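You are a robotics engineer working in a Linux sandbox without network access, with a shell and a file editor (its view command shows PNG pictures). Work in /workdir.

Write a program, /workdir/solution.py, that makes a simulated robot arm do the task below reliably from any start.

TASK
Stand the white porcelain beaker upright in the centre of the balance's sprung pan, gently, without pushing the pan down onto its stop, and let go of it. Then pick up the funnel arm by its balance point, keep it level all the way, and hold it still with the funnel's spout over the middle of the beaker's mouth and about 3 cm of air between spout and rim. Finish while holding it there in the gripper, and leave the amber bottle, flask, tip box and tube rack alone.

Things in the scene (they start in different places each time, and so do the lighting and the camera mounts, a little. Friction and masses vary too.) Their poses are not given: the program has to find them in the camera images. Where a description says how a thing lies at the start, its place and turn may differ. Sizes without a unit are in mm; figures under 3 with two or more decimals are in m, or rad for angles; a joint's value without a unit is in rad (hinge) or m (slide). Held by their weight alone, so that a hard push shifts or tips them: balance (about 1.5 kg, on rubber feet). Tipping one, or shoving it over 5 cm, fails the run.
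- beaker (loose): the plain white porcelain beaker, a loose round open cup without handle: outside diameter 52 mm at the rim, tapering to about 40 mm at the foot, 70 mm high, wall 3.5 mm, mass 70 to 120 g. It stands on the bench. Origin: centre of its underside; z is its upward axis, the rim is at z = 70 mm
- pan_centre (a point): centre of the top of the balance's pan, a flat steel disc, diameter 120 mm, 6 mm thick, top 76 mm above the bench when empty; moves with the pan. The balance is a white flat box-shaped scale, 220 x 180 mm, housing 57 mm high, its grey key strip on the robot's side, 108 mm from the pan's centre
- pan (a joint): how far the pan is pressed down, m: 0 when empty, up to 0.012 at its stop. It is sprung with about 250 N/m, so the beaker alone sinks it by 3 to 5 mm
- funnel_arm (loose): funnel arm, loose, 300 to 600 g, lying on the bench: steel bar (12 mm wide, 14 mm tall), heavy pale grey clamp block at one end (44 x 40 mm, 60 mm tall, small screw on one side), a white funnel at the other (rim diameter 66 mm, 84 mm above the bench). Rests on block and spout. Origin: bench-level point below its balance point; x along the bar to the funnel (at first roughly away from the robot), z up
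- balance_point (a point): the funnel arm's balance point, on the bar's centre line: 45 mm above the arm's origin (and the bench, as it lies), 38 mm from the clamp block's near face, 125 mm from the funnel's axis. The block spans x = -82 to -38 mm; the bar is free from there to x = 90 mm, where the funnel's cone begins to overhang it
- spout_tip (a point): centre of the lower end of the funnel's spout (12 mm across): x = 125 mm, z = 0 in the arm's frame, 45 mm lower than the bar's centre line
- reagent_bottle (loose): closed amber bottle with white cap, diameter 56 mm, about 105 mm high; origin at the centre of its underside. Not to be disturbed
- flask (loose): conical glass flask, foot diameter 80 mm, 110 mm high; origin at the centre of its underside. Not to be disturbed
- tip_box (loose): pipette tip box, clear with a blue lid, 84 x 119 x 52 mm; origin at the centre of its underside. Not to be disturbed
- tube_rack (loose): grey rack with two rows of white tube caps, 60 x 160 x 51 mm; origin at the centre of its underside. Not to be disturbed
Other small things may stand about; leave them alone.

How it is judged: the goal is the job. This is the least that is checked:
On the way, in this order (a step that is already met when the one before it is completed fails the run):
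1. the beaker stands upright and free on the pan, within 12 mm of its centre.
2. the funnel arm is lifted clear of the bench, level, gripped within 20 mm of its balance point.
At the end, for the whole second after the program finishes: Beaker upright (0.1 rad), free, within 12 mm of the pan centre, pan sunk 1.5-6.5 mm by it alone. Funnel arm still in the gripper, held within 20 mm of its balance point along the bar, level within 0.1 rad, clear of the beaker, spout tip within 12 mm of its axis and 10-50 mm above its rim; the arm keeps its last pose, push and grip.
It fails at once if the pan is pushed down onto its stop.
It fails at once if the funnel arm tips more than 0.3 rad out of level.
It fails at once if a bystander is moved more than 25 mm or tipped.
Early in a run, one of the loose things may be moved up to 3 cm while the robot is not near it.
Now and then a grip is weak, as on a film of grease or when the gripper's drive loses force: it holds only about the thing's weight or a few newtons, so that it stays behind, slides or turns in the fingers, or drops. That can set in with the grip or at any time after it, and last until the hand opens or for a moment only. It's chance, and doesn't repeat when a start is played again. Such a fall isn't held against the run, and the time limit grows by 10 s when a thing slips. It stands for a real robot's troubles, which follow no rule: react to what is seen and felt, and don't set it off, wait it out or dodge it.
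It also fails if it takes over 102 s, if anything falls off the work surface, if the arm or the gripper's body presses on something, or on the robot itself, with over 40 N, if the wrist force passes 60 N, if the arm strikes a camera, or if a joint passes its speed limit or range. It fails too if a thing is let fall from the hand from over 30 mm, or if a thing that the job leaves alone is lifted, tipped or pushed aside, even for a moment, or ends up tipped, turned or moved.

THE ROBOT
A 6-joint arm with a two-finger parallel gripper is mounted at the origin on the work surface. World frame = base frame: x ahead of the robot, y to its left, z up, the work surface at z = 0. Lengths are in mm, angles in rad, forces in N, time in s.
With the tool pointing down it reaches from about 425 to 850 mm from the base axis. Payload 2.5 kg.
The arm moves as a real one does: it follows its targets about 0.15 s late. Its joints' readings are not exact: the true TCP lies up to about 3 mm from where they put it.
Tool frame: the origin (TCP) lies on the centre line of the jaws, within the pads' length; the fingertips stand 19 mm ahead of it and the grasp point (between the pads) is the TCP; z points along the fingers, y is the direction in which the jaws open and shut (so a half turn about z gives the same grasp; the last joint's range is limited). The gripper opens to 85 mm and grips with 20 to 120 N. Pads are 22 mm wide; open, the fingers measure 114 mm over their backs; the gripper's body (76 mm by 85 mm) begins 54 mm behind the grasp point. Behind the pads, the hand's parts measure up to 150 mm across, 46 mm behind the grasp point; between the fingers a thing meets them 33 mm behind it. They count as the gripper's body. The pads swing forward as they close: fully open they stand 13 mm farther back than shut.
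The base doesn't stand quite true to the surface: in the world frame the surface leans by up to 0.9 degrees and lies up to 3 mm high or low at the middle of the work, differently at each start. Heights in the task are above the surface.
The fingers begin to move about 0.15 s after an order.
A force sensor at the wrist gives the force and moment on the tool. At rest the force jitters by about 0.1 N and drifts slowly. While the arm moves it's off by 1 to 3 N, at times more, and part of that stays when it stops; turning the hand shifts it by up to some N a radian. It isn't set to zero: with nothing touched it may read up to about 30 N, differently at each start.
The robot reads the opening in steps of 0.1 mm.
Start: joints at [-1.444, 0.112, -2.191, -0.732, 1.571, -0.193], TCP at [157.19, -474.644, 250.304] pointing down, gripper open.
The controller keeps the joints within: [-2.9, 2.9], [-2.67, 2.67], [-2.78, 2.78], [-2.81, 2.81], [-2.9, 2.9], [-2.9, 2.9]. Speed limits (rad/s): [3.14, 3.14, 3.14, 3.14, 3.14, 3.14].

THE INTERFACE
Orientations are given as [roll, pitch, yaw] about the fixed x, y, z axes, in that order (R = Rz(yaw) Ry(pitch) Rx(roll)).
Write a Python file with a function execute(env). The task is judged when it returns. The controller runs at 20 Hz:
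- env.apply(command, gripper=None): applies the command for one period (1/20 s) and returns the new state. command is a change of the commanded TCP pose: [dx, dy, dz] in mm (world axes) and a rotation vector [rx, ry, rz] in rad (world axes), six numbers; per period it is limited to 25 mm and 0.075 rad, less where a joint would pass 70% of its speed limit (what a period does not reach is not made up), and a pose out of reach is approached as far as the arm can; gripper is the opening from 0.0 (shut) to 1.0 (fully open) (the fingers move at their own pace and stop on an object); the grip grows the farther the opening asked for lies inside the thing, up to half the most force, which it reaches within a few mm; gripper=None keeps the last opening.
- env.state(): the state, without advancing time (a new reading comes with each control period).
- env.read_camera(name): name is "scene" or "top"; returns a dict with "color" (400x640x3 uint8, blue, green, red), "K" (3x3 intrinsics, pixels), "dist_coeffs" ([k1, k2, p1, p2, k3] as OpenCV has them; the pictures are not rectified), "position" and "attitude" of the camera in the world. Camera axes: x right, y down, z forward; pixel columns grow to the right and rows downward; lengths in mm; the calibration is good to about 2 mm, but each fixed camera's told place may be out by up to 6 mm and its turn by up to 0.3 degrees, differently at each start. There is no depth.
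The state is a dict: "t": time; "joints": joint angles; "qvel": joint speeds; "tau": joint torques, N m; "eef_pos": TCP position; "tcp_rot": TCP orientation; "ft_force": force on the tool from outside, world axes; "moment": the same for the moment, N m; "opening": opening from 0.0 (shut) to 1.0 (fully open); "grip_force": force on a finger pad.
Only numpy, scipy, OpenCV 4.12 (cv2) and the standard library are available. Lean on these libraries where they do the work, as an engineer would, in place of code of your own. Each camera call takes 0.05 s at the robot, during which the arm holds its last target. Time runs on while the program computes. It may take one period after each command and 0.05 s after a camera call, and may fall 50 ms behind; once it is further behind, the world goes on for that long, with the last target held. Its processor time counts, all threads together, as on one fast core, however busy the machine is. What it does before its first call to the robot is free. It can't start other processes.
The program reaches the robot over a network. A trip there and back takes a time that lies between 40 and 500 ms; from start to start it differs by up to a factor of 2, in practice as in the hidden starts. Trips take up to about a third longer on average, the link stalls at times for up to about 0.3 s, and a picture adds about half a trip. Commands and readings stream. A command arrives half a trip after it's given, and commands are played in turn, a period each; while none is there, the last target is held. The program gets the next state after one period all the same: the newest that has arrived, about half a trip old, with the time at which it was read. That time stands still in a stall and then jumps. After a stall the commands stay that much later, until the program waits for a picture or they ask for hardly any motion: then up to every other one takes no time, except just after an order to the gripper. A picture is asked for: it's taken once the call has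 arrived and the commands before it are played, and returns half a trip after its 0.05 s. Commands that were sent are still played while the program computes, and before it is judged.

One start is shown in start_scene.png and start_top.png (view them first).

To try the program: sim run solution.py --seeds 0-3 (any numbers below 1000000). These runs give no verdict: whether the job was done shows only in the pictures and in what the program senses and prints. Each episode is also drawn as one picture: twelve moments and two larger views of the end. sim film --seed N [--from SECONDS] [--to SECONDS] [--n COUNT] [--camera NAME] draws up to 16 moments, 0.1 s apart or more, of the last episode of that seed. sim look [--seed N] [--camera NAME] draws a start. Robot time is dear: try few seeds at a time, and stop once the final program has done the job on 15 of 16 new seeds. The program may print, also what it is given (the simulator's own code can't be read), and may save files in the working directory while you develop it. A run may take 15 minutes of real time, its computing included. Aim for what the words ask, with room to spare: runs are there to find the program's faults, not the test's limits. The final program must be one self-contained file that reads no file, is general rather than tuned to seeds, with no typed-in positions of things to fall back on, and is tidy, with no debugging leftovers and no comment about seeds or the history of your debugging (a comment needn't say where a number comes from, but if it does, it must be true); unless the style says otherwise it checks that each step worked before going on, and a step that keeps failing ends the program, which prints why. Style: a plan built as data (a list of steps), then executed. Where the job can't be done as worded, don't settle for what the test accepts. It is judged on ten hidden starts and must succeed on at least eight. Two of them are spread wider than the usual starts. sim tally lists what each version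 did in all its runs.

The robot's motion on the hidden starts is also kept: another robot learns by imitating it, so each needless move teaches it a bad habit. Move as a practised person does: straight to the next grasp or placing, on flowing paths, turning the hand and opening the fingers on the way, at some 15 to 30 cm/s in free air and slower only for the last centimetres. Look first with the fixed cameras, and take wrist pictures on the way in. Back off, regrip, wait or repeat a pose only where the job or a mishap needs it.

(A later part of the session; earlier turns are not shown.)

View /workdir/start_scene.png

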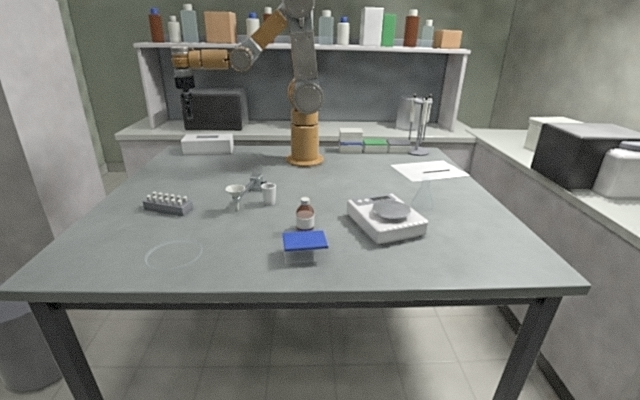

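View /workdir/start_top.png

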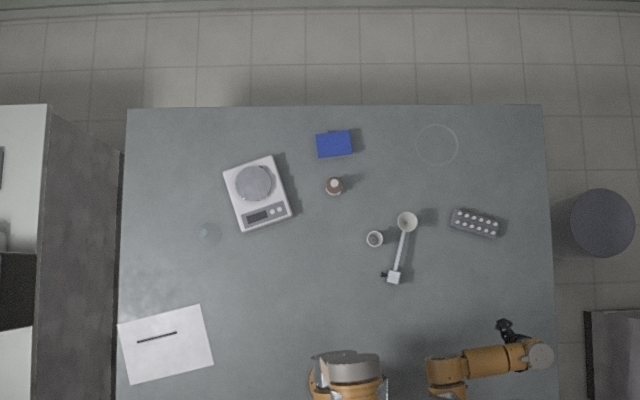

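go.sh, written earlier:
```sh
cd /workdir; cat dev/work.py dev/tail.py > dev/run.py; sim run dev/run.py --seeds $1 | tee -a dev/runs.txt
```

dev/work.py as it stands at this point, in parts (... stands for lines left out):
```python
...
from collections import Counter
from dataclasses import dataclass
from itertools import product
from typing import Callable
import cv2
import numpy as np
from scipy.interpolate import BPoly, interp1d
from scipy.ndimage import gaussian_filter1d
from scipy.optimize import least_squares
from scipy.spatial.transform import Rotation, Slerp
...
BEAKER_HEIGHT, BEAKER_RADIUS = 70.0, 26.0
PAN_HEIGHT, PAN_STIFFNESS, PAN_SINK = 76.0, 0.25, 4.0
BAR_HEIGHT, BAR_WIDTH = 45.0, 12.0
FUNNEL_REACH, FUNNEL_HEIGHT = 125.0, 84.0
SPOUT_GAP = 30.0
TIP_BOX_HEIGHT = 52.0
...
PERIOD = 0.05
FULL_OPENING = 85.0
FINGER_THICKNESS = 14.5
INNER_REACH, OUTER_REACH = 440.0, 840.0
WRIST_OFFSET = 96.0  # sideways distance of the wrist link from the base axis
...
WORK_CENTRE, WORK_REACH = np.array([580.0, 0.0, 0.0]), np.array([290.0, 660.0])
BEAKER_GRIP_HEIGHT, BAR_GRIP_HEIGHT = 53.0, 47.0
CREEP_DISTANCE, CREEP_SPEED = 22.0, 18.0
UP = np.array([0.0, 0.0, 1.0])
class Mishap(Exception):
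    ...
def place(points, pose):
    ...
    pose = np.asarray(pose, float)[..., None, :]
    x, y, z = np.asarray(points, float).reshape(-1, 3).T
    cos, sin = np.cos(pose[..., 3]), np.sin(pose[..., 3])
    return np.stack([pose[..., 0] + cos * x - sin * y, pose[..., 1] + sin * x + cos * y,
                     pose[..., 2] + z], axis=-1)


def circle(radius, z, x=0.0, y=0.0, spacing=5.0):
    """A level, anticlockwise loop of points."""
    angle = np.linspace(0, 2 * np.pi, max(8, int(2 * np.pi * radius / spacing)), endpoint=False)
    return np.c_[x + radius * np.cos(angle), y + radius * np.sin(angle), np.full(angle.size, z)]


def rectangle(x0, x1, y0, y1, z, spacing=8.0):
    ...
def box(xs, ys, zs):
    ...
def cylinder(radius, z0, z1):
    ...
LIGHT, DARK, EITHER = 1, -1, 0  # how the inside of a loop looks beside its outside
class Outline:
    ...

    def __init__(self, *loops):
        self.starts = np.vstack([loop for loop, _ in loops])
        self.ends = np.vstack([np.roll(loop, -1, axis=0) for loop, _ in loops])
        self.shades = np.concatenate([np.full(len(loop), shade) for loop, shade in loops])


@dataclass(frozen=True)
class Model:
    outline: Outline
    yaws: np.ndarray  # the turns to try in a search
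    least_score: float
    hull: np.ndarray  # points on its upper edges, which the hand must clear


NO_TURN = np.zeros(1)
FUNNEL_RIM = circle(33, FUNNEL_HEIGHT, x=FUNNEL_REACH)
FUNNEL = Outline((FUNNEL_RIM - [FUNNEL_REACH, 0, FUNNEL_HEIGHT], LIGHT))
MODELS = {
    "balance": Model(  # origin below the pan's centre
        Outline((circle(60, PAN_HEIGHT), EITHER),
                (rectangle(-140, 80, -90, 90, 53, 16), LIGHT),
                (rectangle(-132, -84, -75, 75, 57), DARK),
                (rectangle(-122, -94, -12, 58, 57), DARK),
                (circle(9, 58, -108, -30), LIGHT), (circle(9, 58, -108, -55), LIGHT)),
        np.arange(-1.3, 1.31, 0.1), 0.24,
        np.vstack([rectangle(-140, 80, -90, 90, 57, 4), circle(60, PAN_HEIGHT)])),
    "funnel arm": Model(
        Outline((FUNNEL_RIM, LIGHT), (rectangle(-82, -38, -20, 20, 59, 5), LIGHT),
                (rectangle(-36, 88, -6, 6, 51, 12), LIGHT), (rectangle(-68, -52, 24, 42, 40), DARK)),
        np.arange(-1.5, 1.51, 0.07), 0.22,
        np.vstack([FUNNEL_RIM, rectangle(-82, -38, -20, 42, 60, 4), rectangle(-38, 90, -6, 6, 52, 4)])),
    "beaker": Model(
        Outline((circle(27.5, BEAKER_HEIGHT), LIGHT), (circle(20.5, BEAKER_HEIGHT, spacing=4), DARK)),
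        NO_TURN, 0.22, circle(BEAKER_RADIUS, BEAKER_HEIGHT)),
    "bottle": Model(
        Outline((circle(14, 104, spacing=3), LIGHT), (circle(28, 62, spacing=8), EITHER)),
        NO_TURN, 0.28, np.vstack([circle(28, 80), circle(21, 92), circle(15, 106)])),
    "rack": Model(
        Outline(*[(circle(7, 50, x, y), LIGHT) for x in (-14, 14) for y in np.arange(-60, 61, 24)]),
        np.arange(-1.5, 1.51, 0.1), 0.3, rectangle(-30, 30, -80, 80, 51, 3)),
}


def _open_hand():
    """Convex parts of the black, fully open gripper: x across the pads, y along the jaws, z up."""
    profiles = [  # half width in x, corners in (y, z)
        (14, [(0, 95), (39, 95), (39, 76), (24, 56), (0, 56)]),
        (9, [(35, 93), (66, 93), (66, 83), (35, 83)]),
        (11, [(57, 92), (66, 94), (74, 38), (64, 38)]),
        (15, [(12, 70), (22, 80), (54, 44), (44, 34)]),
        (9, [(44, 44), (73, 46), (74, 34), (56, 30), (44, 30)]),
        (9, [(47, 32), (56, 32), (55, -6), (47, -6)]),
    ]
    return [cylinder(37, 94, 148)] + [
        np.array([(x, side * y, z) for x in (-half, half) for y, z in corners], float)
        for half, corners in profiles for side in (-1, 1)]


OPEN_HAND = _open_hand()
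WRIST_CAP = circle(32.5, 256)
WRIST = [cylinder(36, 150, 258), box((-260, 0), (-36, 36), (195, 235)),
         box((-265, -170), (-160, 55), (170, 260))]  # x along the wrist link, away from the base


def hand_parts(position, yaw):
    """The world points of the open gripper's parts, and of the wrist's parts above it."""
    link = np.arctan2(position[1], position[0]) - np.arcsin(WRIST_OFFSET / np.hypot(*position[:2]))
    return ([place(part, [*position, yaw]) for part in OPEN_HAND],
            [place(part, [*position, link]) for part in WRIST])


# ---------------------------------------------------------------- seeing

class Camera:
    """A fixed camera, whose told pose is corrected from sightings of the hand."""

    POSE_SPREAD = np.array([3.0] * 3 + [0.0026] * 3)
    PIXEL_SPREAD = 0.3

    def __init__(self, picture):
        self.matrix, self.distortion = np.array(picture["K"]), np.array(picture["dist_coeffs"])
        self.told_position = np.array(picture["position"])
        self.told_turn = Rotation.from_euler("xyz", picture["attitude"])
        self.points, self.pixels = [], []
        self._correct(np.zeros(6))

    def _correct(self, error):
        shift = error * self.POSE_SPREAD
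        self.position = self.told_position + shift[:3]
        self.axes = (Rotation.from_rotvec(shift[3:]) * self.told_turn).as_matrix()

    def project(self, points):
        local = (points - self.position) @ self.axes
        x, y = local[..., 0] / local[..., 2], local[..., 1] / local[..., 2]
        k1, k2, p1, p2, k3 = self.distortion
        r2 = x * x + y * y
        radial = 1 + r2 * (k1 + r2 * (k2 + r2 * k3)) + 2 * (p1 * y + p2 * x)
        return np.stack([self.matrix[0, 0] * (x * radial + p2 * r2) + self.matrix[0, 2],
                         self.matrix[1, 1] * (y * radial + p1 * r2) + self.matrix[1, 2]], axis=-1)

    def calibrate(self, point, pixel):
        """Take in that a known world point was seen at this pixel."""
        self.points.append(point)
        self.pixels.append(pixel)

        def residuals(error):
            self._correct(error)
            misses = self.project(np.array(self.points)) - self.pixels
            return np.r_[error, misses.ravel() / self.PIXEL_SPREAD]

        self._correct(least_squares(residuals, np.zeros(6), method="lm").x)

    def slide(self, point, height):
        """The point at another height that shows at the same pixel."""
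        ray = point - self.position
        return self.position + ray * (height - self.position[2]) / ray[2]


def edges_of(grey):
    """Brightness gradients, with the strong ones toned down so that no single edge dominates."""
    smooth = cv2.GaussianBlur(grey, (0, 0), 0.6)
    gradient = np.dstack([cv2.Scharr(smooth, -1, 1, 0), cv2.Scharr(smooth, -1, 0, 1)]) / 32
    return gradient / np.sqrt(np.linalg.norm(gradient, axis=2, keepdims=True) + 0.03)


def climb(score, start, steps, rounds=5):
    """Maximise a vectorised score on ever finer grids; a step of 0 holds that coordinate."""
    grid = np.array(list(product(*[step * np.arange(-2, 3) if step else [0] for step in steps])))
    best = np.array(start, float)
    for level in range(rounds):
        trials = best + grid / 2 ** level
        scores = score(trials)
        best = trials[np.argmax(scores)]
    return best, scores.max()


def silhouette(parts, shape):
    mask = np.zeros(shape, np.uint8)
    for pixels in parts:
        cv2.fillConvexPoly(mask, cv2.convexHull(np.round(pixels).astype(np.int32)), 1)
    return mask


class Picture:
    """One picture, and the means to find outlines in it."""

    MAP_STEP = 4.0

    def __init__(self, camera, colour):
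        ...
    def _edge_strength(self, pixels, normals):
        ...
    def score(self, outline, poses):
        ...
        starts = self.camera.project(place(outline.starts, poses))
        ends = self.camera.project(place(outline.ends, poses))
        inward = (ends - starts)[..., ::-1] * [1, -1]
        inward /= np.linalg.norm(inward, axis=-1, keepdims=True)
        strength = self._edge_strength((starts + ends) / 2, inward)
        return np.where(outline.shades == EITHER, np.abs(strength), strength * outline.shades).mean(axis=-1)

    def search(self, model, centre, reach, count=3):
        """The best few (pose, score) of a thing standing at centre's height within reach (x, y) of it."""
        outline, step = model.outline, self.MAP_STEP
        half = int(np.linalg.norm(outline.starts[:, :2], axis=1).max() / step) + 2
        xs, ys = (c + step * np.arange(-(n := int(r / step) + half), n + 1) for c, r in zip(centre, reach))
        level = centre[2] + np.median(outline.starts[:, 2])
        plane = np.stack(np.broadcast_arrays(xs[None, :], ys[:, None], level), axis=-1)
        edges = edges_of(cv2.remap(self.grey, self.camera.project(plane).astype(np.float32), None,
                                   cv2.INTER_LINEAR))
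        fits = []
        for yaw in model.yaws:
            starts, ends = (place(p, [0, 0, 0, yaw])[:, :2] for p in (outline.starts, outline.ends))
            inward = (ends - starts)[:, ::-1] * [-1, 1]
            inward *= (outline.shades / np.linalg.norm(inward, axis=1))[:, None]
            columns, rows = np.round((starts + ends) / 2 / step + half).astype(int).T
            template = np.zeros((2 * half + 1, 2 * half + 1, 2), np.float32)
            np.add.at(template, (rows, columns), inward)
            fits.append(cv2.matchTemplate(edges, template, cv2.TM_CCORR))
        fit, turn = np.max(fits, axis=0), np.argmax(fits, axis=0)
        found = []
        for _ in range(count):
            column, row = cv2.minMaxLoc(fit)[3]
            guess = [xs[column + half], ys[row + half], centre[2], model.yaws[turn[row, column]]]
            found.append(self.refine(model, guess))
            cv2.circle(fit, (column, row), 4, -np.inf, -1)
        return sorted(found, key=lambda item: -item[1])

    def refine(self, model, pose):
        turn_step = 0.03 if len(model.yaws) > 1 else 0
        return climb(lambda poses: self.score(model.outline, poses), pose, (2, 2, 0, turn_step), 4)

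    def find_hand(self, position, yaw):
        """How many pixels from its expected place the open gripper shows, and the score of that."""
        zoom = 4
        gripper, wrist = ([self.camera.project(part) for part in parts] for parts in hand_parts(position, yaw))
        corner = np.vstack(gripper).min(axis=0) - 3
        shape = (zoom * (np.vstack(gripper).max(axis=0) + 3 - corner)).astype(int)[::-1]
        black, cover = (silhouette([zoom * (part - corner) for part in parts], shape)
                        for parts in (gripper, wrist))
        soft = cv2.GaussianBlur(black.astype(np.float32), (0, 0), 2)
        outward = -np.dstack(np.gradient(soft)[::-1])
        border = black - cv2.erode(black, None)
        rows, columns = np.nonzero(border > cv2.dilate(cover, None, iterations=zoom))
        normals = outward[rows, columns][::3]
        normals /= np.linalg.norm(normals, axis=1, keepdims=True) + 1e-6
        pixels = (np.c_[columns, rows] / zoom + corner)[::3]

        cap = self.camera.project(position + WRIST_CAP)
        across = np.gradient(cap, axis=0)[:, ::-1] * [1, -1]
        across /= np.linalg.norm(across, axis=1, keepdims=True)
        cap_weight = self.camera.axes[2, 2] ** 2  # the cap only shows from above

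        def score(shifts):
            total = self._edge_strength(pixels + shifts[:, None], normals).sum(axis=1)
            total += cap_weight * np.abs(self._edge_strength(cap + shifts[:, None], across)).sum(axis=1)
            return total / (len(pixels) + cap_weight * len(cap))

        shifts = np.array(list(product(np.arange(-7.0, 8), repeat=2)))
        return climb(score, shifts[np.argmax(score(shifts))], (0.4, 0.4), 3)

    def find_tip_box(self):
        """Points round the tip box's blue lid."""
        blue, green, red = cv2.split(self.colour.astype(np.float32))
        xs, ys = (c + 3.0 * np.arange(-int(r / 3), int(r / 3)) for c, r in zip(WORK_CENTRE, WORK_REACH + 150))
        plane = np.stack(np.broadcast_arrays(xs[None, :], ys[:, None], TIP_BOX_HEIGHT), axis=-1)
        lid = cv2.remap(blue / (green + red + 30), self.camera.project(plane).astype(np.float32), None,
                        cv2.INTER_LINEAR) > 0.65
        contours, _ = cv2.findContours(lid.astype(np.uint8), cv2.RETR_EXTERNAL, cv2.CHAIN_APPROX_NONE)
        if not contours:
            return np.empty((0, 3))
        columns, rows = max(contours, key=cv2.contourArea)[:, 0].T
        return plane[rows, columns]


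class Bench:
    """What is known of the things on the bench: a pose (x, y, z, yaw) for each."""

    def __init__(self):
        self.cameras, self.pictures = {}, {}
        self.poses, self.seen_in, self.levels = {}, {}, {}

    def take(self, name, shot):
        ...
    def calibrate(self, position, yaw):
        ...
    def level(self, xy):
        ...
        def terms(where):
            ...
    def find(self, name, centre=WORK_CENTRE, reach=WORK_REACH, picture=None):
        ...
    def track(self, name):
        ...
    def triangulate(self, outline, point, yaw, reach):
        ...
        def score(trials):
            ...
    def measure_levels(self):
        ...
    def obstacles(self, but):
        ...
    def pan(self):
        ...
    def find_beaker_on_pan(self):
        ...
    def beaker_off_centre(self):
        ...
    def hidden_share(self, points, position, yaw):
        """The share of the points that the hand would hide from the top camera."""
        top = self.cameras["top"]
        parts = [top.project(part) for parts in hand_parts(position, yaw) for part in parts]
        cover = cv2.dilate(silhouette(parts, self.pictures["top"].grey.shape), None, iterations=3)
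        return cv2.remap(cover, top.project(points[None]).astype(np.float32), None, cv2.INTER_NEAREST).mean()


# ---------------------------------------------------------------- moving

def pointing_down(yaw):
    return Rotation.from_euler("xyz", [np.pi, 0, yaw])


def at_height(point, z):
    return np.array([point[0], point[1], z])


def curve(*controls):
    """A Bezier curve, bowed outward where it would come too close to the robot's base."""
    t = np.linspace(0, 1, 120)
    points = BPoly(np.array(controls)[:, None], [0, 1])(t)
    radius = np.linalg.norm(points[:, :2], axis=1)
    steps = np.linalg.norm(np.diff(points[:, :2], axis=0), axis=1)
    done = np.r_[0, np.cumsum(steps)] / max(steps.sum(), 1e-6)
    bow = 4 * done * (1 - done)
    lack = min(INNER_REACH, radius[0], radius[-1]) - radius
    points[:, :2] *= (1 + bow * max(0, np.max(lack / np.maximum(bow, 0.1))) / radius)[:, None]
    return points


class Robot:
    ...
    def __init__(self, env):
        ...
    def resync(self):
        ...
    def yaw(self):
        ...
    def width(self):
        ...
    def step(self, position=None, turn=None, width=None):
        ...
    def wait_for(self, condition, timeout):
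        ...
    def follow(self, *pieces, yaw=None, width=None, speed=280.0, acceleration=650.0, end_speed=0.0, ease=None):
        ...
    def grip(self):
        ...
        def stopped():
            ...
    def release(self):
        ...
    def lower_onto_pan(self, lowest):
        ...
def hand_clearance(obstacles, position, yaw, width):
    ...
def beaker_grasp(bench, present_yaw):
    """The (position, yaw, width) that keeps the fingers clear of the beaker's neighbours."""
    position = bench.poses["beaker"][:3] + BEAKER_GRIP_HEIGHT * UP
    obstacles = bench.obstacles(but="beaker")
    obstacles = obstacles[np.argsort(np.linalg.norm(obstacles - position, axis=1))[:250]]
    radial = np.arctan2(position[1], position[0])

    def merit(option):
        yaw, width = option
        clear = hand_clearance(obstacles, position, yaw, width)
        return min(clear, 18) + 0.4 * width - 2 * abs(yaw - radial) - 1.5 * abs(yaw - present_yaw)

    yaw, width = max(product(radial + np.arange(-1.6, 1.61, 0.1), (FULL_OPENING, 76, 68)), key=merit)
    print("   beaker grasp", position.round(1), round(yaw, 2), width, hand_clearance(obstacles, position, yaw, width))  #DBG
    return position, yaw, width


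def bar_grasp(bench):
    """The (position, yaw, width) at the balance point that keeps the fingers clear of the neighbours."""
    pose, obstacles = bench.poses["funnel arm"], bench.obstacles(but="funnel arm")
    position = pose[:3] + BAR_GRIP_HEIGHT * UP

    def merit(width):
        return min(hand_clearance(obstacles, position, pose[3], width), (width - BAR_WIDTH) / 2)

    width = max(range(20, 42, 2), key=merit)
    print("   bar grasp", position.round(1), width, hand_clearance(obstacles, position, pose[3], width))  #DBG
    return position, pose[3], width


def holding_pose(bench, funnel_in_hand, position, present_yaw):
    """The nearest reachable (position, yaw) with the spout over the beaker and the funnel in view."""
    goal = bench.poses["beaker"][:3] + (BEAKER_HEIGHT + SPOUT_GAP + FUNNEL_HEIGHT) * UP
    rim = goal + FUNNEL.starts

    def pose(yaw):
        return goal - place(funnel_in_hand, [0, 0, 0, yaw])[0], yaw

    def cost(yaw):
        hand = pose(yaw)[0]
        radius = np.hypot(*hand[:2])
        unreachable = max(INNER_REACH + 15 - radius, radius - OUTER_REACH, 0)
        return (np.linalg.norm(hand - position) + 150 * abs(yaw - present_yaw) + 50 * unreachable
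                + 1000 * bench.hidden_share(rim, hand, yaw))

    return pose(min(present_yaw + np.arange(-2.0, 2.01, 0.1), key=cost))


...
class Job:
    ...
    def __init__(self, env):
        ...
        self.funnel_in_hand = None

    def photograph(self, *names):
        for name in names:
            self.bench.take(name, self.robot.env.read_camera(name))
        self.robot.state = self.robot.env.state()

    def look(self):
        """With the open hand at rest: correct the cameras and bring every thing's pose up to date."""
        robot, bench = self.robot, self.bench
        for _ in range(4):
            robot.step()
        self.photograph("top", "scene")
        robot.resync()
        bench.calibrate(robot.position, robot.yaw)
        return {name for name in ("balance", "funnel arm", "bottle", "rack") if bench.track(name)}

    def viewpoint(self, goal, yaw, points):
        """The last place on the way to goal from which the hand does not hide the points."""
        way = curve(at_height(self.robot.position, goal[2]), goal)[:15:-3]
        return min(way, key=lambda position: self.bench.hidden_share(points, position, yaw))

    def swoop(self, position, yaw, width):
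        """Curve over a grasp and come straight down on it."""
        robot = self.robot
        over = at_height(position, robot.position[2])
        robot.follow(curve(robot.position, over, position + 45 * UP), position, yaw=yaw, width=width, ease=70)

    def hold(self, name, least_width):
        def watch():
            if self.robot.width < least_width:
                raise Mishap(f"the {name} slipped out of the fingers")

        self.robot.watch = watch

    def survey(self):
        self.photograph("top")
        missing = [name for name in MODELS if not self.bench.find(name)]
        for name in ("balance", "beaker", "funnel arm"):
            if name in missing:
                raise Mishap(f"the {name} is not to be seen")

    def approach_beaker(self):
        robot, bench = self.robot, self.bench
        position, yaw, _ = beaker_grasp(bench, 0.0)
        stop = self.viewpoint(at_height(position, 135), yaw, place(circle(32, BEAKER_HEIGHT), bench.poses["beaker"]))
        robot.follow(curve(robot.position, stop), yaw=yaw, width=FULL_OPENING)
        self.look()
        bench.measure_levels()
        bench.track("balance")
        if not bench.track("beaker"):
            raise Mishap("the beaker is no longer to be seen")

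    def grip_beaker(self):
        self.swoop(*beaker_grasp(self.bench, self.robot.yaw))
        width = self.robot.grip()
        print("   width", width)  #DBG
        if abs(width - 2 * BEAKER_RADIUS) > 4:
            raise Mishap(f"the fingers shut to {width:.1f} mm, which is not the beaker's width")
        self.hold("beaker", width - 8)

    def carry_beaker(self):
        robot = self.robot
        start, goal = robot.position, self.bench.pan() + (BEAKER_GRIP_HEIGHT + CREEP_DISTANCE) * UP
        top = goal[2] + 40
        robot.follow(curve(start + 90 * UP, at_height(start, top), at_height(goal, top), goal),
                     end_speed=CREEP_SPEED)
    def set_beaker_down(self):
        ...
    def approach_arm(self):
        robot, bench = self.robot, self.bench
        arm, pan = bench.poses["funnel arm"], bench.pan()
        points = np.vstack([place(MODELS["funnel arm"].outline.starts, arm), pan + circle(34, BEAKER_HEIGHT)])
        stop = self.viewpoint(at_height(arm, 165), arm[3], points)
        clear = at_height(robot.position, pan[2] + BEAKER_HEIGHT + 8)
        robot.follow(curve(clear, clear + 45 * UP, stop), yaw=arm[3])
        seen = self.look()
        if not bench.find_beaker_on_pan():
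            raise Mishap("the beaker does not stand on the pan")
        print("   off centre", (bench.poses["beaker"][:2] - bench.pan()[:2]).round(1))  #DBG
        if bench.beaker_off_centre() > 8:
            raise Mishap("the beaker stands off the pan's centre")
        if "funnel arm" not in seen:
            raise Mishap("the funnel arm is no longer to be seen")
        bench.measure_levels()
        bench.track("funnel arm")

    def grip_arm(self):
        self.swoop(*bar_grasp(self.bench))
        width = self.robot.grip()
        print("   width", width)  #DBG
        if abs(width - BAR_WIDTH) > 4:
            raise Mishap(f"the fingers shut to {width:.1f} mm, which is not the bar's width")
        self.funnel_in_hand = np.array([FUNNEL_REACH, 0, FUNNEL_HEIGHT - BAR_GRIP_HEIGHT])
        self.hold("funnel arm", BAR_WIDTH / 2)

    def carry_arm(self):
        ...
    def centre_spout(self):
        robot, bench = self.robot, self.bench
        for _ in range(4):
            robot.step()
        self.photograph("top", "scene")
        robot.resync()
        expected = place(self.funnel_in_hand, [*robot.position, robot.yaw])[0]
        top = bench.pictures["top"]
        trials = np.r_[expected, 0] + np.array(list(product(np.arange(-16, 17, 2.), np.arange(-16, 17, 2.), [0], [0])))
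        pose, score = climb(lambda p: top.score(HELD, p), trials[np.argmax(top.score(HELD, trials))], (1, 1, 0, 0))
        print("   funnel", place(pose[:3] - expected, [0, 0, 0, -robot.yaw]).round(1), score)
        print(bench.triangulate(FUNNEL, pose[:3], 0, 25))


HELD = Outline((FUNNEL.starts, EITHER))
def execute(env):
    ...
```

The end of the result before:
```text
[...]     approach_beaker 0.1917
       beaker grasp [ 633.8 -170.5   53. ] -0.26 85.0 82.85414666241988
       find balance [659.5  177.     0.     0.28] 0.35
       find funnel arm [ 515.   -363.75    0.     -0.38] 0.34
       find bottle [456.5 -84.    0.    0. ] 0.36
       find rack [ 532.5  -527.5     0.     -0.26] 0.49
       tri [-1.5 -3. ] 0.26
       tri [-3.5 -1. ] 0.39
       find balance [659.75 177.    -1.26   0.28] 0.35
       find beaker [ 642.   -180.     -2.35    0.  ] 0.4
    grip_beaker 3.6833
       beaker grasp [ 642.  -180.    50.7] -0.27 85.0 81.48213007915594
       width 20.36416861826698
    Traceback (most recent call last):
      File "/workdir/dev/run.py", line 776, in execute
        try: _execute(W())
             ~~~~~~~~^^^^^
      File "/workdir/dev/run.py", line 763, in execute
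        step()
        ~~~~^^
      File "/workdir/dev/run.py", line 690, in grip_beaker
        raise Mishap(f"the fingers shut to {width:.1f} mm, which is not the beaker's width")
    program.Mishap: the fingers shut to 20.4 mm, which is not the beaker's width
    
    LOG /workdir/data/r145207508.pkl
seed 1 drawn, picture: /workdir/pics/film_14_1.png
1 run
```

```bash
cd /workdir; cat > dev/dump.py <<'E'
import pickle,sys,numpy as np
np.set_printoptions(precision=2,suppress=True,linewidth=200)
log=pickle.load(open(sys.argv[1],'rb')); a,b=float(sys.argv[2]),float(sys.argv[3]); k=int(sys.argv[4]) if len(sys.argv)>4 else 1
for i,e in enumerate(log):
    s=e[3]
    if a<=s['t']<=b and (i%k==0 or e[0]=='c'): print(f"{s['t']:.2f}",e[1] if e[0]=='c' else e[1][:3],e[2] if e[0]=='a' else '',s['eef_pos'],s['ft_force'],s['moment'],round(s['opening']*85,1),round(s['grip_force'],1))
E
python3 dev/dump.py data/r145207508.pkl 3 9 2; sim film --seed 1 --from 3.5 --to 6.5 --n 12
```

View /workdir/pics/film_14_1.png

```text
3.06 [0. 0. 0.] None [ 528.02 -238.17  140.64] [ 2.12 -3.76 -3.47] [ 0.05 -0.01 -0.03] 85.0 0.0
3.16 [0. 0. 0.] None [ 534.73 -234.13  138.82] [ 2.76 -3.44 -2.71] [ 0.04 -0.01 -0.03] 85.0 0.0
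3.42 top  [ 537.52 -233.27  138.75] [ 1.91 -3.45 -2.51] [ 0.01  0.03 -0.03] 85.0 0.0
3.68 scene  [ 537.72 -233.03  138.59] [ 1.84 -3.5  -2.66] [ 0.02  0.04 -0.03] 85.0 0.0
4.08 [ 1.9   0.97 -0.01] None [ 537.83 -232.86  138.5 ] [ 1.82 -3.5  -2.53] [ 0.02  0.03 -0.03] 85.0 0.0
4.18 [ 4.67  2.38 -0.08] None [ 537.83 -232.86  138.5 ] [ 1.79 -3.49 -2.59] [ 0.02  0.04 -0.03] 85.0 0.0
4.28 [ 7.35  3.74 -0.35] None [ 538.53 -232.53  138.44] [ 1.5  -3.6  -2.75] [ 0.01  0.06 -0.04] 85.0 0.0
4.38 [ 9.99  5.08 -1.04] None [ 542.74 -230.52  138.42] [ 1.2  -3.55 -1.96] [-0.    0.08 -0.04] 85.0 0.0
4.48 [11.76  5.98 -2.59] None [ 552.1  -225.86  138.2 ] [ 1.1  -3.59 -2.13] [-0.    0.08 -0.03] 85.0 0.0
4.58 [ 9.62  4.89 -4.63] None [ 566.62 -218.55  137.35] [ 1.74 -4.58 -1.56] [-0.01  0.08 -0.03] 85.0 0.0
4.68 [ 5.41  2.75 -6.35] None [ 586.24 -208.74  135.11] [ 2.22 -4.9  -2.72] [ 0.    0.05 -0.04] 85.0 0.0
4.78 [ 1.3   0.66 -8.21] None [ 608.48 -197.43  130.1 ] [ 2.29 -4.24 -2.25] [ 0.02 -0.01 -0.03] 85.0 0.0
4.88 [ 0.    0.   -8.88] None [ 626.98 -187.5   120.97] [ 2.89 -3.55 -1.95] [ 0.05 -0.04 -0.03] 85.0 0.0
4.98 [ 0.    0.   -5.88] None [ 637.38 -181.11  107.46] [ 1.94 -3.82 -1.26] [ 0.05 -0.02 -0.04] 85.0 0.0
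5.08 [ 0.   0.  -3.4] None [ 641.26 -179.07   90.98] [ 1.74 -2.84 -2.14] [ 0.02 -0.02 -0.03] 85.0 0.0
5.18 [ 0.    0.   -2.13] None [ 641.35 -181.07   74.78] [ -5.   -11.93  26.19] [-2.55  1.35 -0.09] 85.0 15.4
5.28 [0. 0. 0.] 0.0 [ 647.38 -184.86   71.74] [  2.62 -10.09  13.01] [-1.37  0.16 -0.01] 85.0 5.7
5.38 [0. 0. 0.] None [ 640.57 -177.62   52.43] [ 0.25 -2.56 -7.58] [ 0.13  0.11 -0.03] 85.0 0.0
5.48 [0. 0. 0.] None [ 641.67 -179.17   50.36] [ 1.91 -3.97 -2.18] [-0.03  0.02 -0.03] 85.0 0.0
5.58 [0. 0. 0.] None [ 642.86 -178.38   50.9 ] [ 1.87 -0.47  5.52] [ 0.88 -0.02 -0.02] 78.4 4.9
5.68 [0. 0. 0.] None [ 646.27 -178.86   54.78] [ 1.64  0.17 15.36] [ 1.31 -0.07 -0.  ] 64.8 9.4
5.78 [0. 0. 0.] None [ 648.85 -180.95   58.82] [-3.01 -2.99 28.18] [1.03 0.79 0.12] 50.2 38.2
5.88 [0. 0. 0.] None [ 651.15 -184.32   63.  ] [ 2.8  -9.38 28.48] [-0.42 -0.51 -0.11] 34.7 30.0
5.98 [0. 0. 0.] None [ 652.64 -184.87   65.12] [-0.32 -6.53 36.44] [ 0.38 -0.01  0.02] 20.8 60.1
6.08 [0. 0. 0.] None [ 652.67 -184.69   65.13] [ 0.27 -6.38 37.22] [ 0.36 -0.02  0.03] 20.4 60.3
picture: /workdir/pics/part_0_1.png
```

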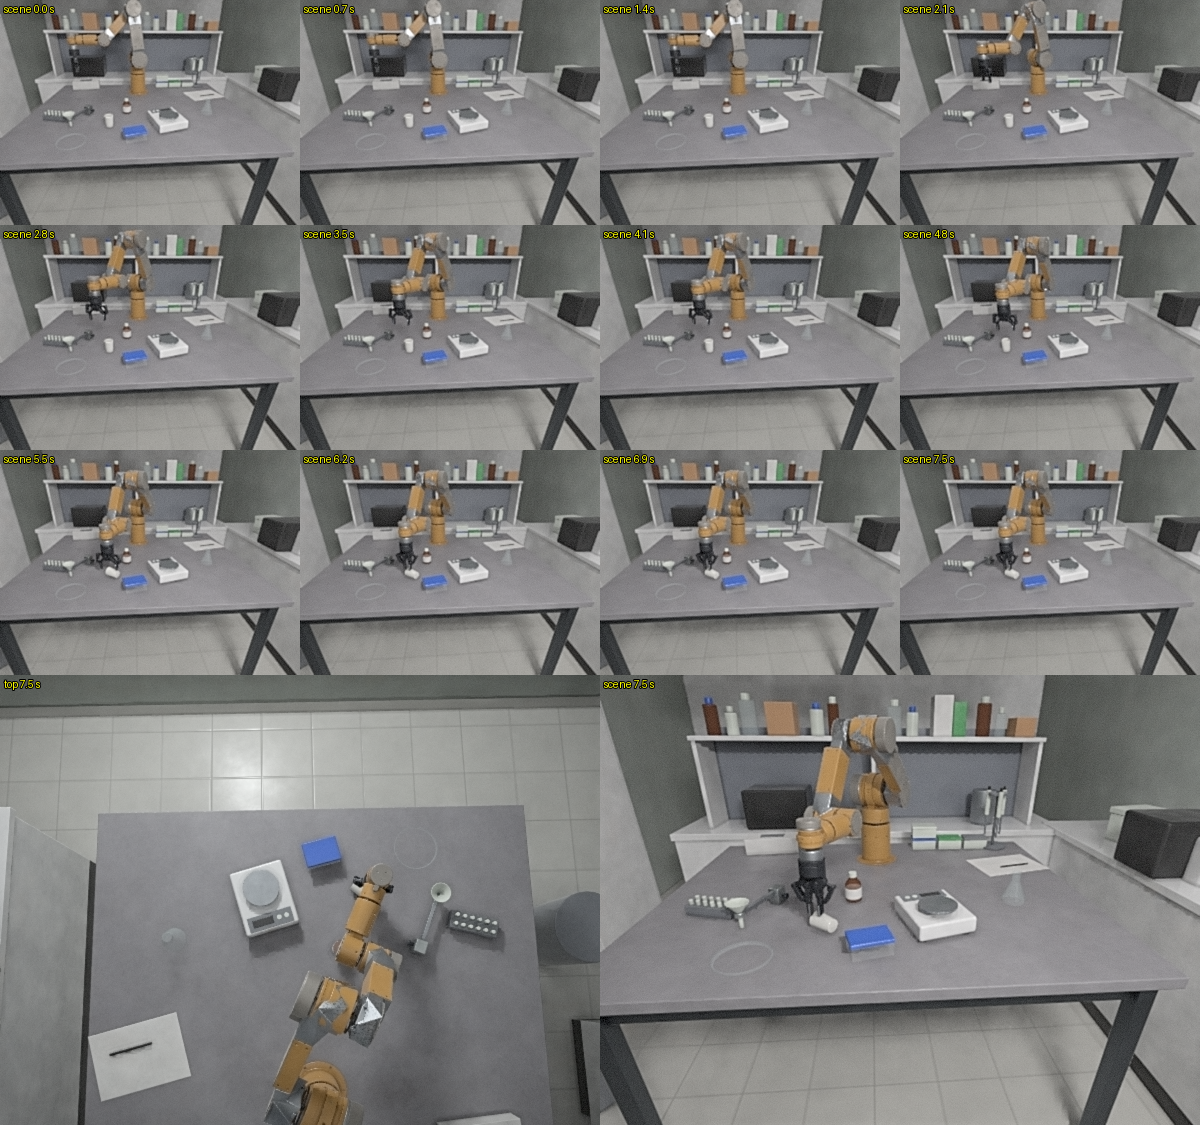

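```bash
cd /workdir; sim film --seed 1 --from 3.6 --to 5.1 --n 16 --camera scene
```

View /workdir/pics/part_1_1.png

```text
picture: /workdir/pics/part_1_1.png
```

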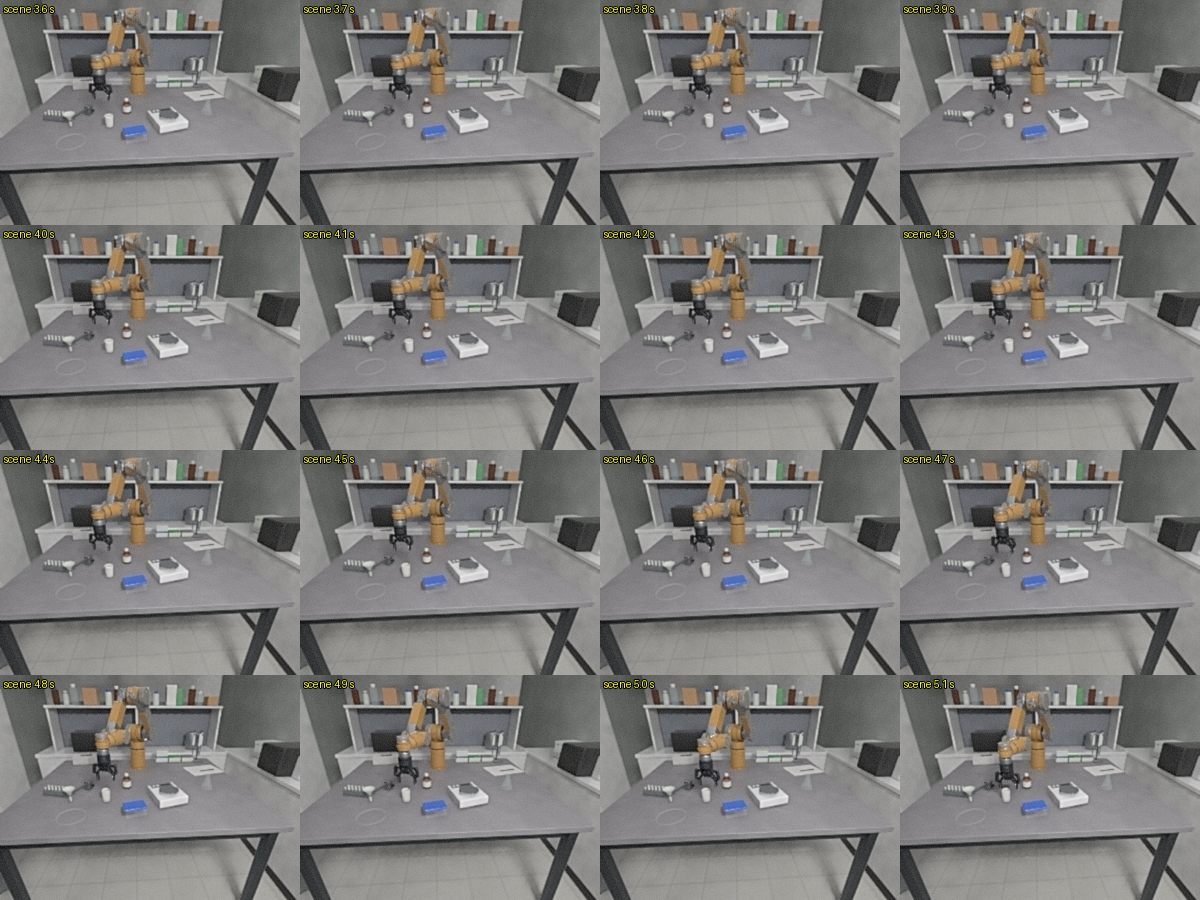

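```bash
cd /workdir; python3 - <<'E'
s=open('dev/work.py').read()
def rep(a,b):
    global s
    assert s.count(a)==1,(s.count(a),a); s=s.replace(a,b)
def between(a,b,new):
    global s
    i=s.index(a); j=s.index(b,i) if b else len(s); s=s[:i]+new+s[j:]
between('def hand_parts','# ---------------------------------------------------------------- seeing','''def pointing_down(yaw):
    return Rotation.from_euler("xyz", [np.pi, 0, yaw])


def hand_parts(position, turn):
    """World points of the open gripper's parts, of the wrist's parts above it, and of the wrist's cap."""
    yaw = turn.as_euler("xyz")[2]
    lean = (turn * pointing_down(yaw).inv()).as_matrix()
    link = np.arctan2(position[1], position[0]) - np.arcsin(WRIST_OFFSET / np.hypot(*position[:2]))

    def placed(part, angle):
        return position + place(part, [0, 0, 0, angle]) @ lean.T

    return [placed(part, yaw) for part in OPEN_HAND], [placed(part, link) for part in WRIST], placed(WRIST_CAP, 0)


''')
rep('''    PIXEL_SPREAD = 0.3
''','''    PIXEL_SPREAD = 0.4
''')
between('    def slide(self','def edges_of','''    def ray(self, point):
        """The line of sight to a point, in the camera's own axes."""
        return (point - self.position) @ self.axes

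    def point_on(self, ray, height):
        direction = self.axes @ ray
        return self.position + direction * (height - self.position[2]) / direction[2]


''')
rep('def find_hand(self, position, yaw):','def find_hand(self, position, turn):')
rep('''        gripper, wrist = ([self.camera.project(part) for part in parts] for parts in hand_parts(position, yaw))
''','''        gripper, wrist, cap = hand_parts(position, turn)
        gripper, wrist = ([self.camera.project(part) for part in parts] for parts in (gripper, wrist))
''')
rep('self.camera.project(position + WRIST_CAP)','self.camera.project(cap)')
rep('''    def find_tip_box(self):''','''    def mask(self, solids, margin):
        """The pixels that the convex solids cover, grown by a margin."""
        covered = silhouette([self.camera.project(solid) for solid in solids], self.grey.shape)
        return cv2.dilate(covered, None, iterations=margin)

    def find_tip_box(self):''')
between('class Bench:','# ---------------------------------------------------------------- moving','''@dataclass
class Sighting:
    """Where the top camera saw a thing. It stays valid as the camera and the bench are better known."""

    ray: np.ndarray  # to a point on the thing's axis
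    height: float  # of that point, above the thing's origin
    base: float  # of the thing's origin, above the bench
    yaw: float


class Bench:
    """What is known of the bench and the things on it."""

    def __init__(self):
        self.cameras, self.pictures = {}, {}
        self.sightings, self.levels = {}, {}
        self.plane = np.zeros(3)

    def take(self, name, shot):
        if name not in self.cameras:
            self.cameras[name] = Camera(shot)
        self.pictures[name] = Picture(self.cameras[name], shot["color"])

    def calibrate(self, name, position, turn):
        """Correct a camera by where its last picture shows the open hand."""
        picture, middle = self.pictures[name], position + 90 * UP
        shift, score = picture.find_hand(position, turn)
        print("   hand", name, shift.round(1), score.round(2))  #DBG
        if score > 0.2:
            picture.camera.calibrate(middle, picture.camera.project(middle) + shift)

    @staticmethod
    def _plane_terms(point):
        """Height and lean, each scaled by its usual size."""
        return np.r_[2.5, 0.008 * (point[:2] - WORK_CENTRE[:2])]

    def level(self, point):
        return self._plane_terms(point) @ self.plane

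    def note_level(self, name, point):
        """Take in a measured point of the bench, and fit the least leaning plane that suits them all."""
        self.levels[name] = point
        rows = np.array([self._plane_terms(point) for point in self.levels.values()])
        heights = np.array([point[2] for point in self.levels.values()])
        self.plane = np.linalg.solve(rows.T @ rows + 1.5 ** 2 * np.eye(3), rows.T @ heights)

    def note(self, name, pose, base=0.0):
        height = MODELS[name].outline.height
        self.sightings[name] = Sighting(self.cameras["top"].ray(pose[:3] + height * UP), height, base, pose[3])

    def pose(self, name):
        """A thing's (x, y, z, yaw)."""
        seen, top = self.sightings[name], self.cameras["top"]
        z = self.level(top.point_on(seen.ray, seen.base + seen.height)) + seen.base
        return np.r_[top.point_on(seen.ray, z + seen.height)[:2], z, seen.yaw]

    def pan(self):
        return self.pose("balance")[:3] + PAN_HEIGHT * UP

    def find(self, name, centre=WORK_CENTRE, reach=WORK_REACH, base=0.0):
        """Look for a thing in the top picture, and note it if it shows clearly."""
        model = MODELS[name]
        pose, score = self.pictures["top"].search(model, at_height(centre, self.level(centre) + base), reach)
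        print("   find", name, pose.round(2), round(score, 2))  #DBG
        if score >= model.least_score:
            self.note(name, pose, base)
        return score >= model.least_score

    def track(self, name):
        """Look for a thing near its last place."""
        return name in self.sightings and self.find(name, self.pose(name), (44, 44), self.sightings[name].base)

    def find_beaker_on_pan(self):
        return self.find("beaker", self.pan(), (52, 52), PAN_HEIGHT - PAN_SINK)

    def beaker_off_centre(self):
        return np.linalg.norm(self.pose("beaker")[:2] - self.pan()[:2])

    def follow_beaker(self, earlier, position, turn):
        """Find the beaker under the hand by comparing the scene picture with an earlier one."""
        now, pose = self.pictures["scene"], self.pose("beaker")
        bottle = [place(BOTTLE_SOLID, self.pose("bottle"))] if "bottle" in self.sightings else []
        in_front = [solid for solid in bottle if solid[:, 0].mean() > pose[0]]
        upper_half = np.vstack([circle(BEAKER_RADIUS, BEAKER_HEIGHT), circle(22, 20)])
        rows, columns = np.nonzero(earlier.mask([place(upper_half, pose)], 1) > earlier.mask(in_front, 2))
        if len(rows) < 60:
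            return False
        free = 1 - now.mask(hand_parts(position, turn)[0] + in_front, 1).astype(np.float32)
        field = np.dstack([now.edges, free])
        pattern, pixels, rim = earlier.edges[rows, columns], np.c_[columns, rows], pose[:3] + BEAKER_HEIGHT * UP

        def likeness(moves):
            shifts = now.camera.project(rim + np.c_[moves, np.zeros(len(moves))]) - now.camera.project(rim)
            found = cv2.remap(field, (pixels + shifts[:, None]).astype(np.float32), None, cv2.INTER_LINEAR)
            edges, weight = found[..., :2], found[..., 2]
            energy = (weight * (edges ** 2).sum(axis=2)).sum(axis=1) * (pattern ** 2).sum()
            return (weight * (edges * pattern).sum(axis=2)).sum(axis=1) / np.sqrt(energy + 1e-6)

        moves = np.array(list(product(np.arange(-36.0, 37, 4), np.arange(-36.0, 37, 2))))
        move, score = climb(likeness, moves[np.argmax(likeness(moves))], (1.5, 1), 2)
        print("   beaker moved", move, score.round(2))  #DBG
        if score > 0.45 and np.linalg.norm(move) > 3:
            self.note("beaker", pose + [*move, 0, 0], self.sightings["beaker"].base)
        return score > 0.45

    def triangulate(self, outline, point, yaw, reach):
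        """Where on the top camera's ray through a point the scene camera sees an outline, and the score."""
        top = self.cameras["top"]
        rise, aside = np.array(list(product(np.arange(-reach, reach + 0.1, 0.5), np.arange(-5.0, 6)))).T
        points = top.point_on(top.ray(point), point[2] + rise[:, None])
        scores = self.pictures["scene"].score(outline, np.c_[points + np.outer(aside, [0, 1, 0]), 0 * rise + yaw])
        print("   tri", rise[np.argmax(scores)], aside[np.argmax(scores)], scores.max().round(2))  #DBG
        return points[np.argmax(scores)], scores.max()

    def measure_levels(self):
        """Measure the bench's height under the balance and under the funnel with both cameras."""
        balance, arm = self.pose("balance"), self.pose("funnel arm")
        targets = [("balance", MODELS["balance"].outline, balance[:3], balance[3], 0),
                   ("funnel", FUNNEL, place([FUNNEL_REACH, 0, FUNNEL_HEIGHT], arm)[0], 0, FUNNEL_HEIGHT)]
        for name, outline, point, yaw, height in targets:
            found, score = self.triangulate(outline, point, yaw, 10)
            if score > 0.18:
                self.note_level(name, found - height * UP)

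    def obstacles(self, but):
        hulls = [place(MODELS[name].hull, self.pose(name)) for name in self.sightings if name != but]
        return np.vstack(hulls + [self.tip_box])

    def hidden_share(self, points, position, yaw):
        """The share of the points that the hand would hide from the top camera."""
        top = self.pictures["top"]
        gripper, wrist, _ = hand_parts(position, pointing_down(yaw))
        pixels = top.camera.project(points[None]).astype(np.float32)
        return cv2.remap(top.mask(gripper + wrist, 3), pixels, None, cv2.INTER_NEAREST).mean()


''')
rep('''        self.plane = np.zeros(3)
''','''        self.plane = np.zeros(3)
        self.tip_box = np.empty((0, 3))
''')
rep('''# ---------------------------------------------------------------- moving

def pointing_down(yaw):
    return Rotation.from_euler("xyz", [np.pi, 0, yaw])


def at_height(point, z):
    return np.array([point[0], point[1], z])

''','''# ---------------------------------------------------------------- moving
''')
rep('def circle(','''def at_height(point, z):
    return np.array([point[0], point[1], z])


def circle(''')
rep('''for loop, shade in loops])
''','''for loop, shade in loops])
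        self.height = np.median(self.starts[:, 2])
''')
rep('np.median(outline.starts[:, 2])','outline.height')
rep('''    def search(self, model, centre, reach, count=3):
        """The best few (pose, score)''','''    def search(self, model, centre, reach):
        """The best (pose, score)''')
rep('for _ in range(count):','for _ in range(3 if max(reach) > 100 else 1):')
rep('return sorted(found, key=lambda item: -item[1])','return max(found, key=lambda item: item[1])')
rep('MODELS = {','BOTTLE_SOLID = np.vstack([cylinder(28, 0, 72), circle(15, 106)])\nMODELS = {')
s=s.replace('bench.poses["beaker"]','bench.pose("beaker")').replace('bench.poses["funnel arm"]','bench.pose("funnel arm")')
rep('return min(clear, 18) + 0.4 * width','return min(clear, 18) + 0.15 * min(clear, 40) + 0.4 * width')
between('    def look(self):','    def viewpoint','''    def look(self, calibrate=True):
        """Come to rest and take both pictures. They show the hand too, which corrects the cameras."""
        robot = self.robot
        for _ in range(3):
            robot.step()
        self.photograph("scene", "top")
        robot.resync()
        for name in self.bench.cameras if calibrate else ():
            self.bench.calibrate(name, robot.position, robot.turn)

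''')
between('    def swoop(self','    def hold(','''    def descend(self, position, yaw, width, straight):
        """Curve over a grasp and come down on it, straight for the last stretch, feeling for a bump."""
        robot = self.robot
        start, free = robot.position, np.array(robot.state["ft_force"])

        def watch():
            if np.linalg.norm(robot.state["ft_force"] - free) > 9:
                raise Mishap("the hand bumped into something")

        robot.watch = watch
        robot.follow(curve(start, at_height(position, start[2]), position + straight * UP), position,
                     yaw=yaw, width=width, ease=70)
        robot.watch = None

''')
between('    def survey(self','        width = self.robot.grip()','''    def survey(self):
        robot, bench = self.robot, self.bench
        self.photograph("top", "scene")
        robot.resync()
        bench.calibrate("top", robot.position, robot.turn)
        bench.tip_box = bench.pictures["top"].find_tip_box()
        missing = [name for name in MODELS if not bench.find(name)]
        for name in ("balance", "beaker", "funnel arm"):
            if name in missing:
                raise Mishap(f"the {name} is not to be seen")

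    def approach_beaker(self):
        robot, bench = self.robot, self.bench
        position, yaw, _ = beaker_grasp(bench, 0.0)
        start, hover = robot.position, position + 42 * UP
        robot.follow(curve(start, at_height((start + hover) / 2, hover[2] + 80), hover + 70 * UP, hover),
                     yaw=yaw, width=FULL_OPENING)
        earlier = bench.pictures["scene"]
        self.look()
        bench.track("bottle")
        bench.measure_levels()
        if not bench.follow_beaker(earlier, robot.position, robot.turn):
            raise Mishap("the beaker cannot be made out under the hand")

    def grip_beaker(self):
        self.descend(*beaker_grasp(self.bench, self.robot.yaw), straight=30)
''')
rep('''        seen = self.look()
''','''        self.look()
        bench.track("rack")
        bench.track("bottle")
''')
rep('if "funnel arm" not in seen:','if not bench.track("funnel arm"):')
rep('''        bench.measure_levels()
        bench.track("funnel arm")
''','''        bench.measure_levels()
''')
rep('self.swoop(*bar_grasp(self.bench))','self.descend(*bar_grasp(self.bench), straight=55)')
rep('''        for _ in range(4):
            robot.step()
        self.photograph("top", "scene")
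        robot.resync()
        expected''','''        self.look(calibrate=False)
        expected''')
open('dev/work.py','w').write(s)
E
bash dev/go.sh 1
```

```text
seed 1: ran (22.32 s, 0.88 s of it while the program computed)
  peaks (forces smoothed over 0.04 s; joint_speed as a share of its limit): {'wrist_N': 5.89, 'joint_speed': 0.19}
  printed:
    survey 0.0
       hand top [-3.8  2.8] 0.27
       find balance [659.   176.     0.     0.28] 0.35
       find funnel arm [ 515.25 -365.      0.     -0.38] 0.35
       find beaker [ 641.5  -180.75    0.      0.  ] 0.41
       find bottle [456.5 -85.    0.    0. ] 0.36
       find rack [ 533.   -528.75    0.     -0.26] 0.49
    approach_beaker 0.45
       beaker grasp [ 641.5 -180.8   53. ] -0.27 85.0 81.58353985834219
       hand top [ 0.5 -0.6] 0.33
       hand scene [-0.5  1. ] 0.32
       find bottle [ 422.63 -126.95    0.      0.  ] 0.16
       tri -1.0 -3.0 0.26
       tri -2.5 -1.0 0.39
       beaker moved [1.5 0. ] 0.98
    grip_beaker 4.425
       beaker grasp [ 640.4 -179.8   51.3] -0.27 85.0 81.82629207624105
       width 49.399531615925056
    carry_beaker 5.7417
    set_beaker_down 7.9917
       touch 138.0 [ 0.19  0.21 -0.01 -0.43 -0.31  0.56  0.25]
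       touch 134.8 [ 0.16  0.07  0.28  0.24 -0.2   0.23  0.38]
       touch 132.7 [ 0.16  0.11  0.62  0.45 -0.08 -0.33 -0.16]
       touch 129.8 [0.91 0.7  1.51 0.43 1.16 1.02 0.66]
       touch vs expected -0.4
    approach_arm 11.7417
       hand top [0.1 0. ] 0.33
       hand scene [ 0.1 -0.3] 0.34
       find rack [ 532.53 -528.3    -2.43   -0.26] 0.49
       find bottle [455.19 -84.2   -1.31   0.  ] 0.36
       find beaker [656.93 177.24  71.16   0.  ] 0.37
       off centre [-0.3 -0. ]
       find funnel arm [ 514.46 -364.34   -2.03   -0.38] 0.34
       tri -2.5 -4.0 0.21
       tri -1.0 -2.0 0.39
    grip_arm 14.5667
       bar grasp [ 514.5 -364.5   44.5] 40 29.61029481246453
       width 10.904683840749415
    carry_arm 16.5833
    centre_spout 20.2833
       funnel [[-0.4 -0.4  0. ]] 0.3283288162946961
       tri 0.0 -2.0 0.43
    (array([656.66169242, 176.43898801, 253.27111419]), np.float64(0.42525468253230003))
    LOG /workdir/data/r262786954.pkl
seed 1 drawn, picture: /workdir/pics/film_15_1.png
1 run
```

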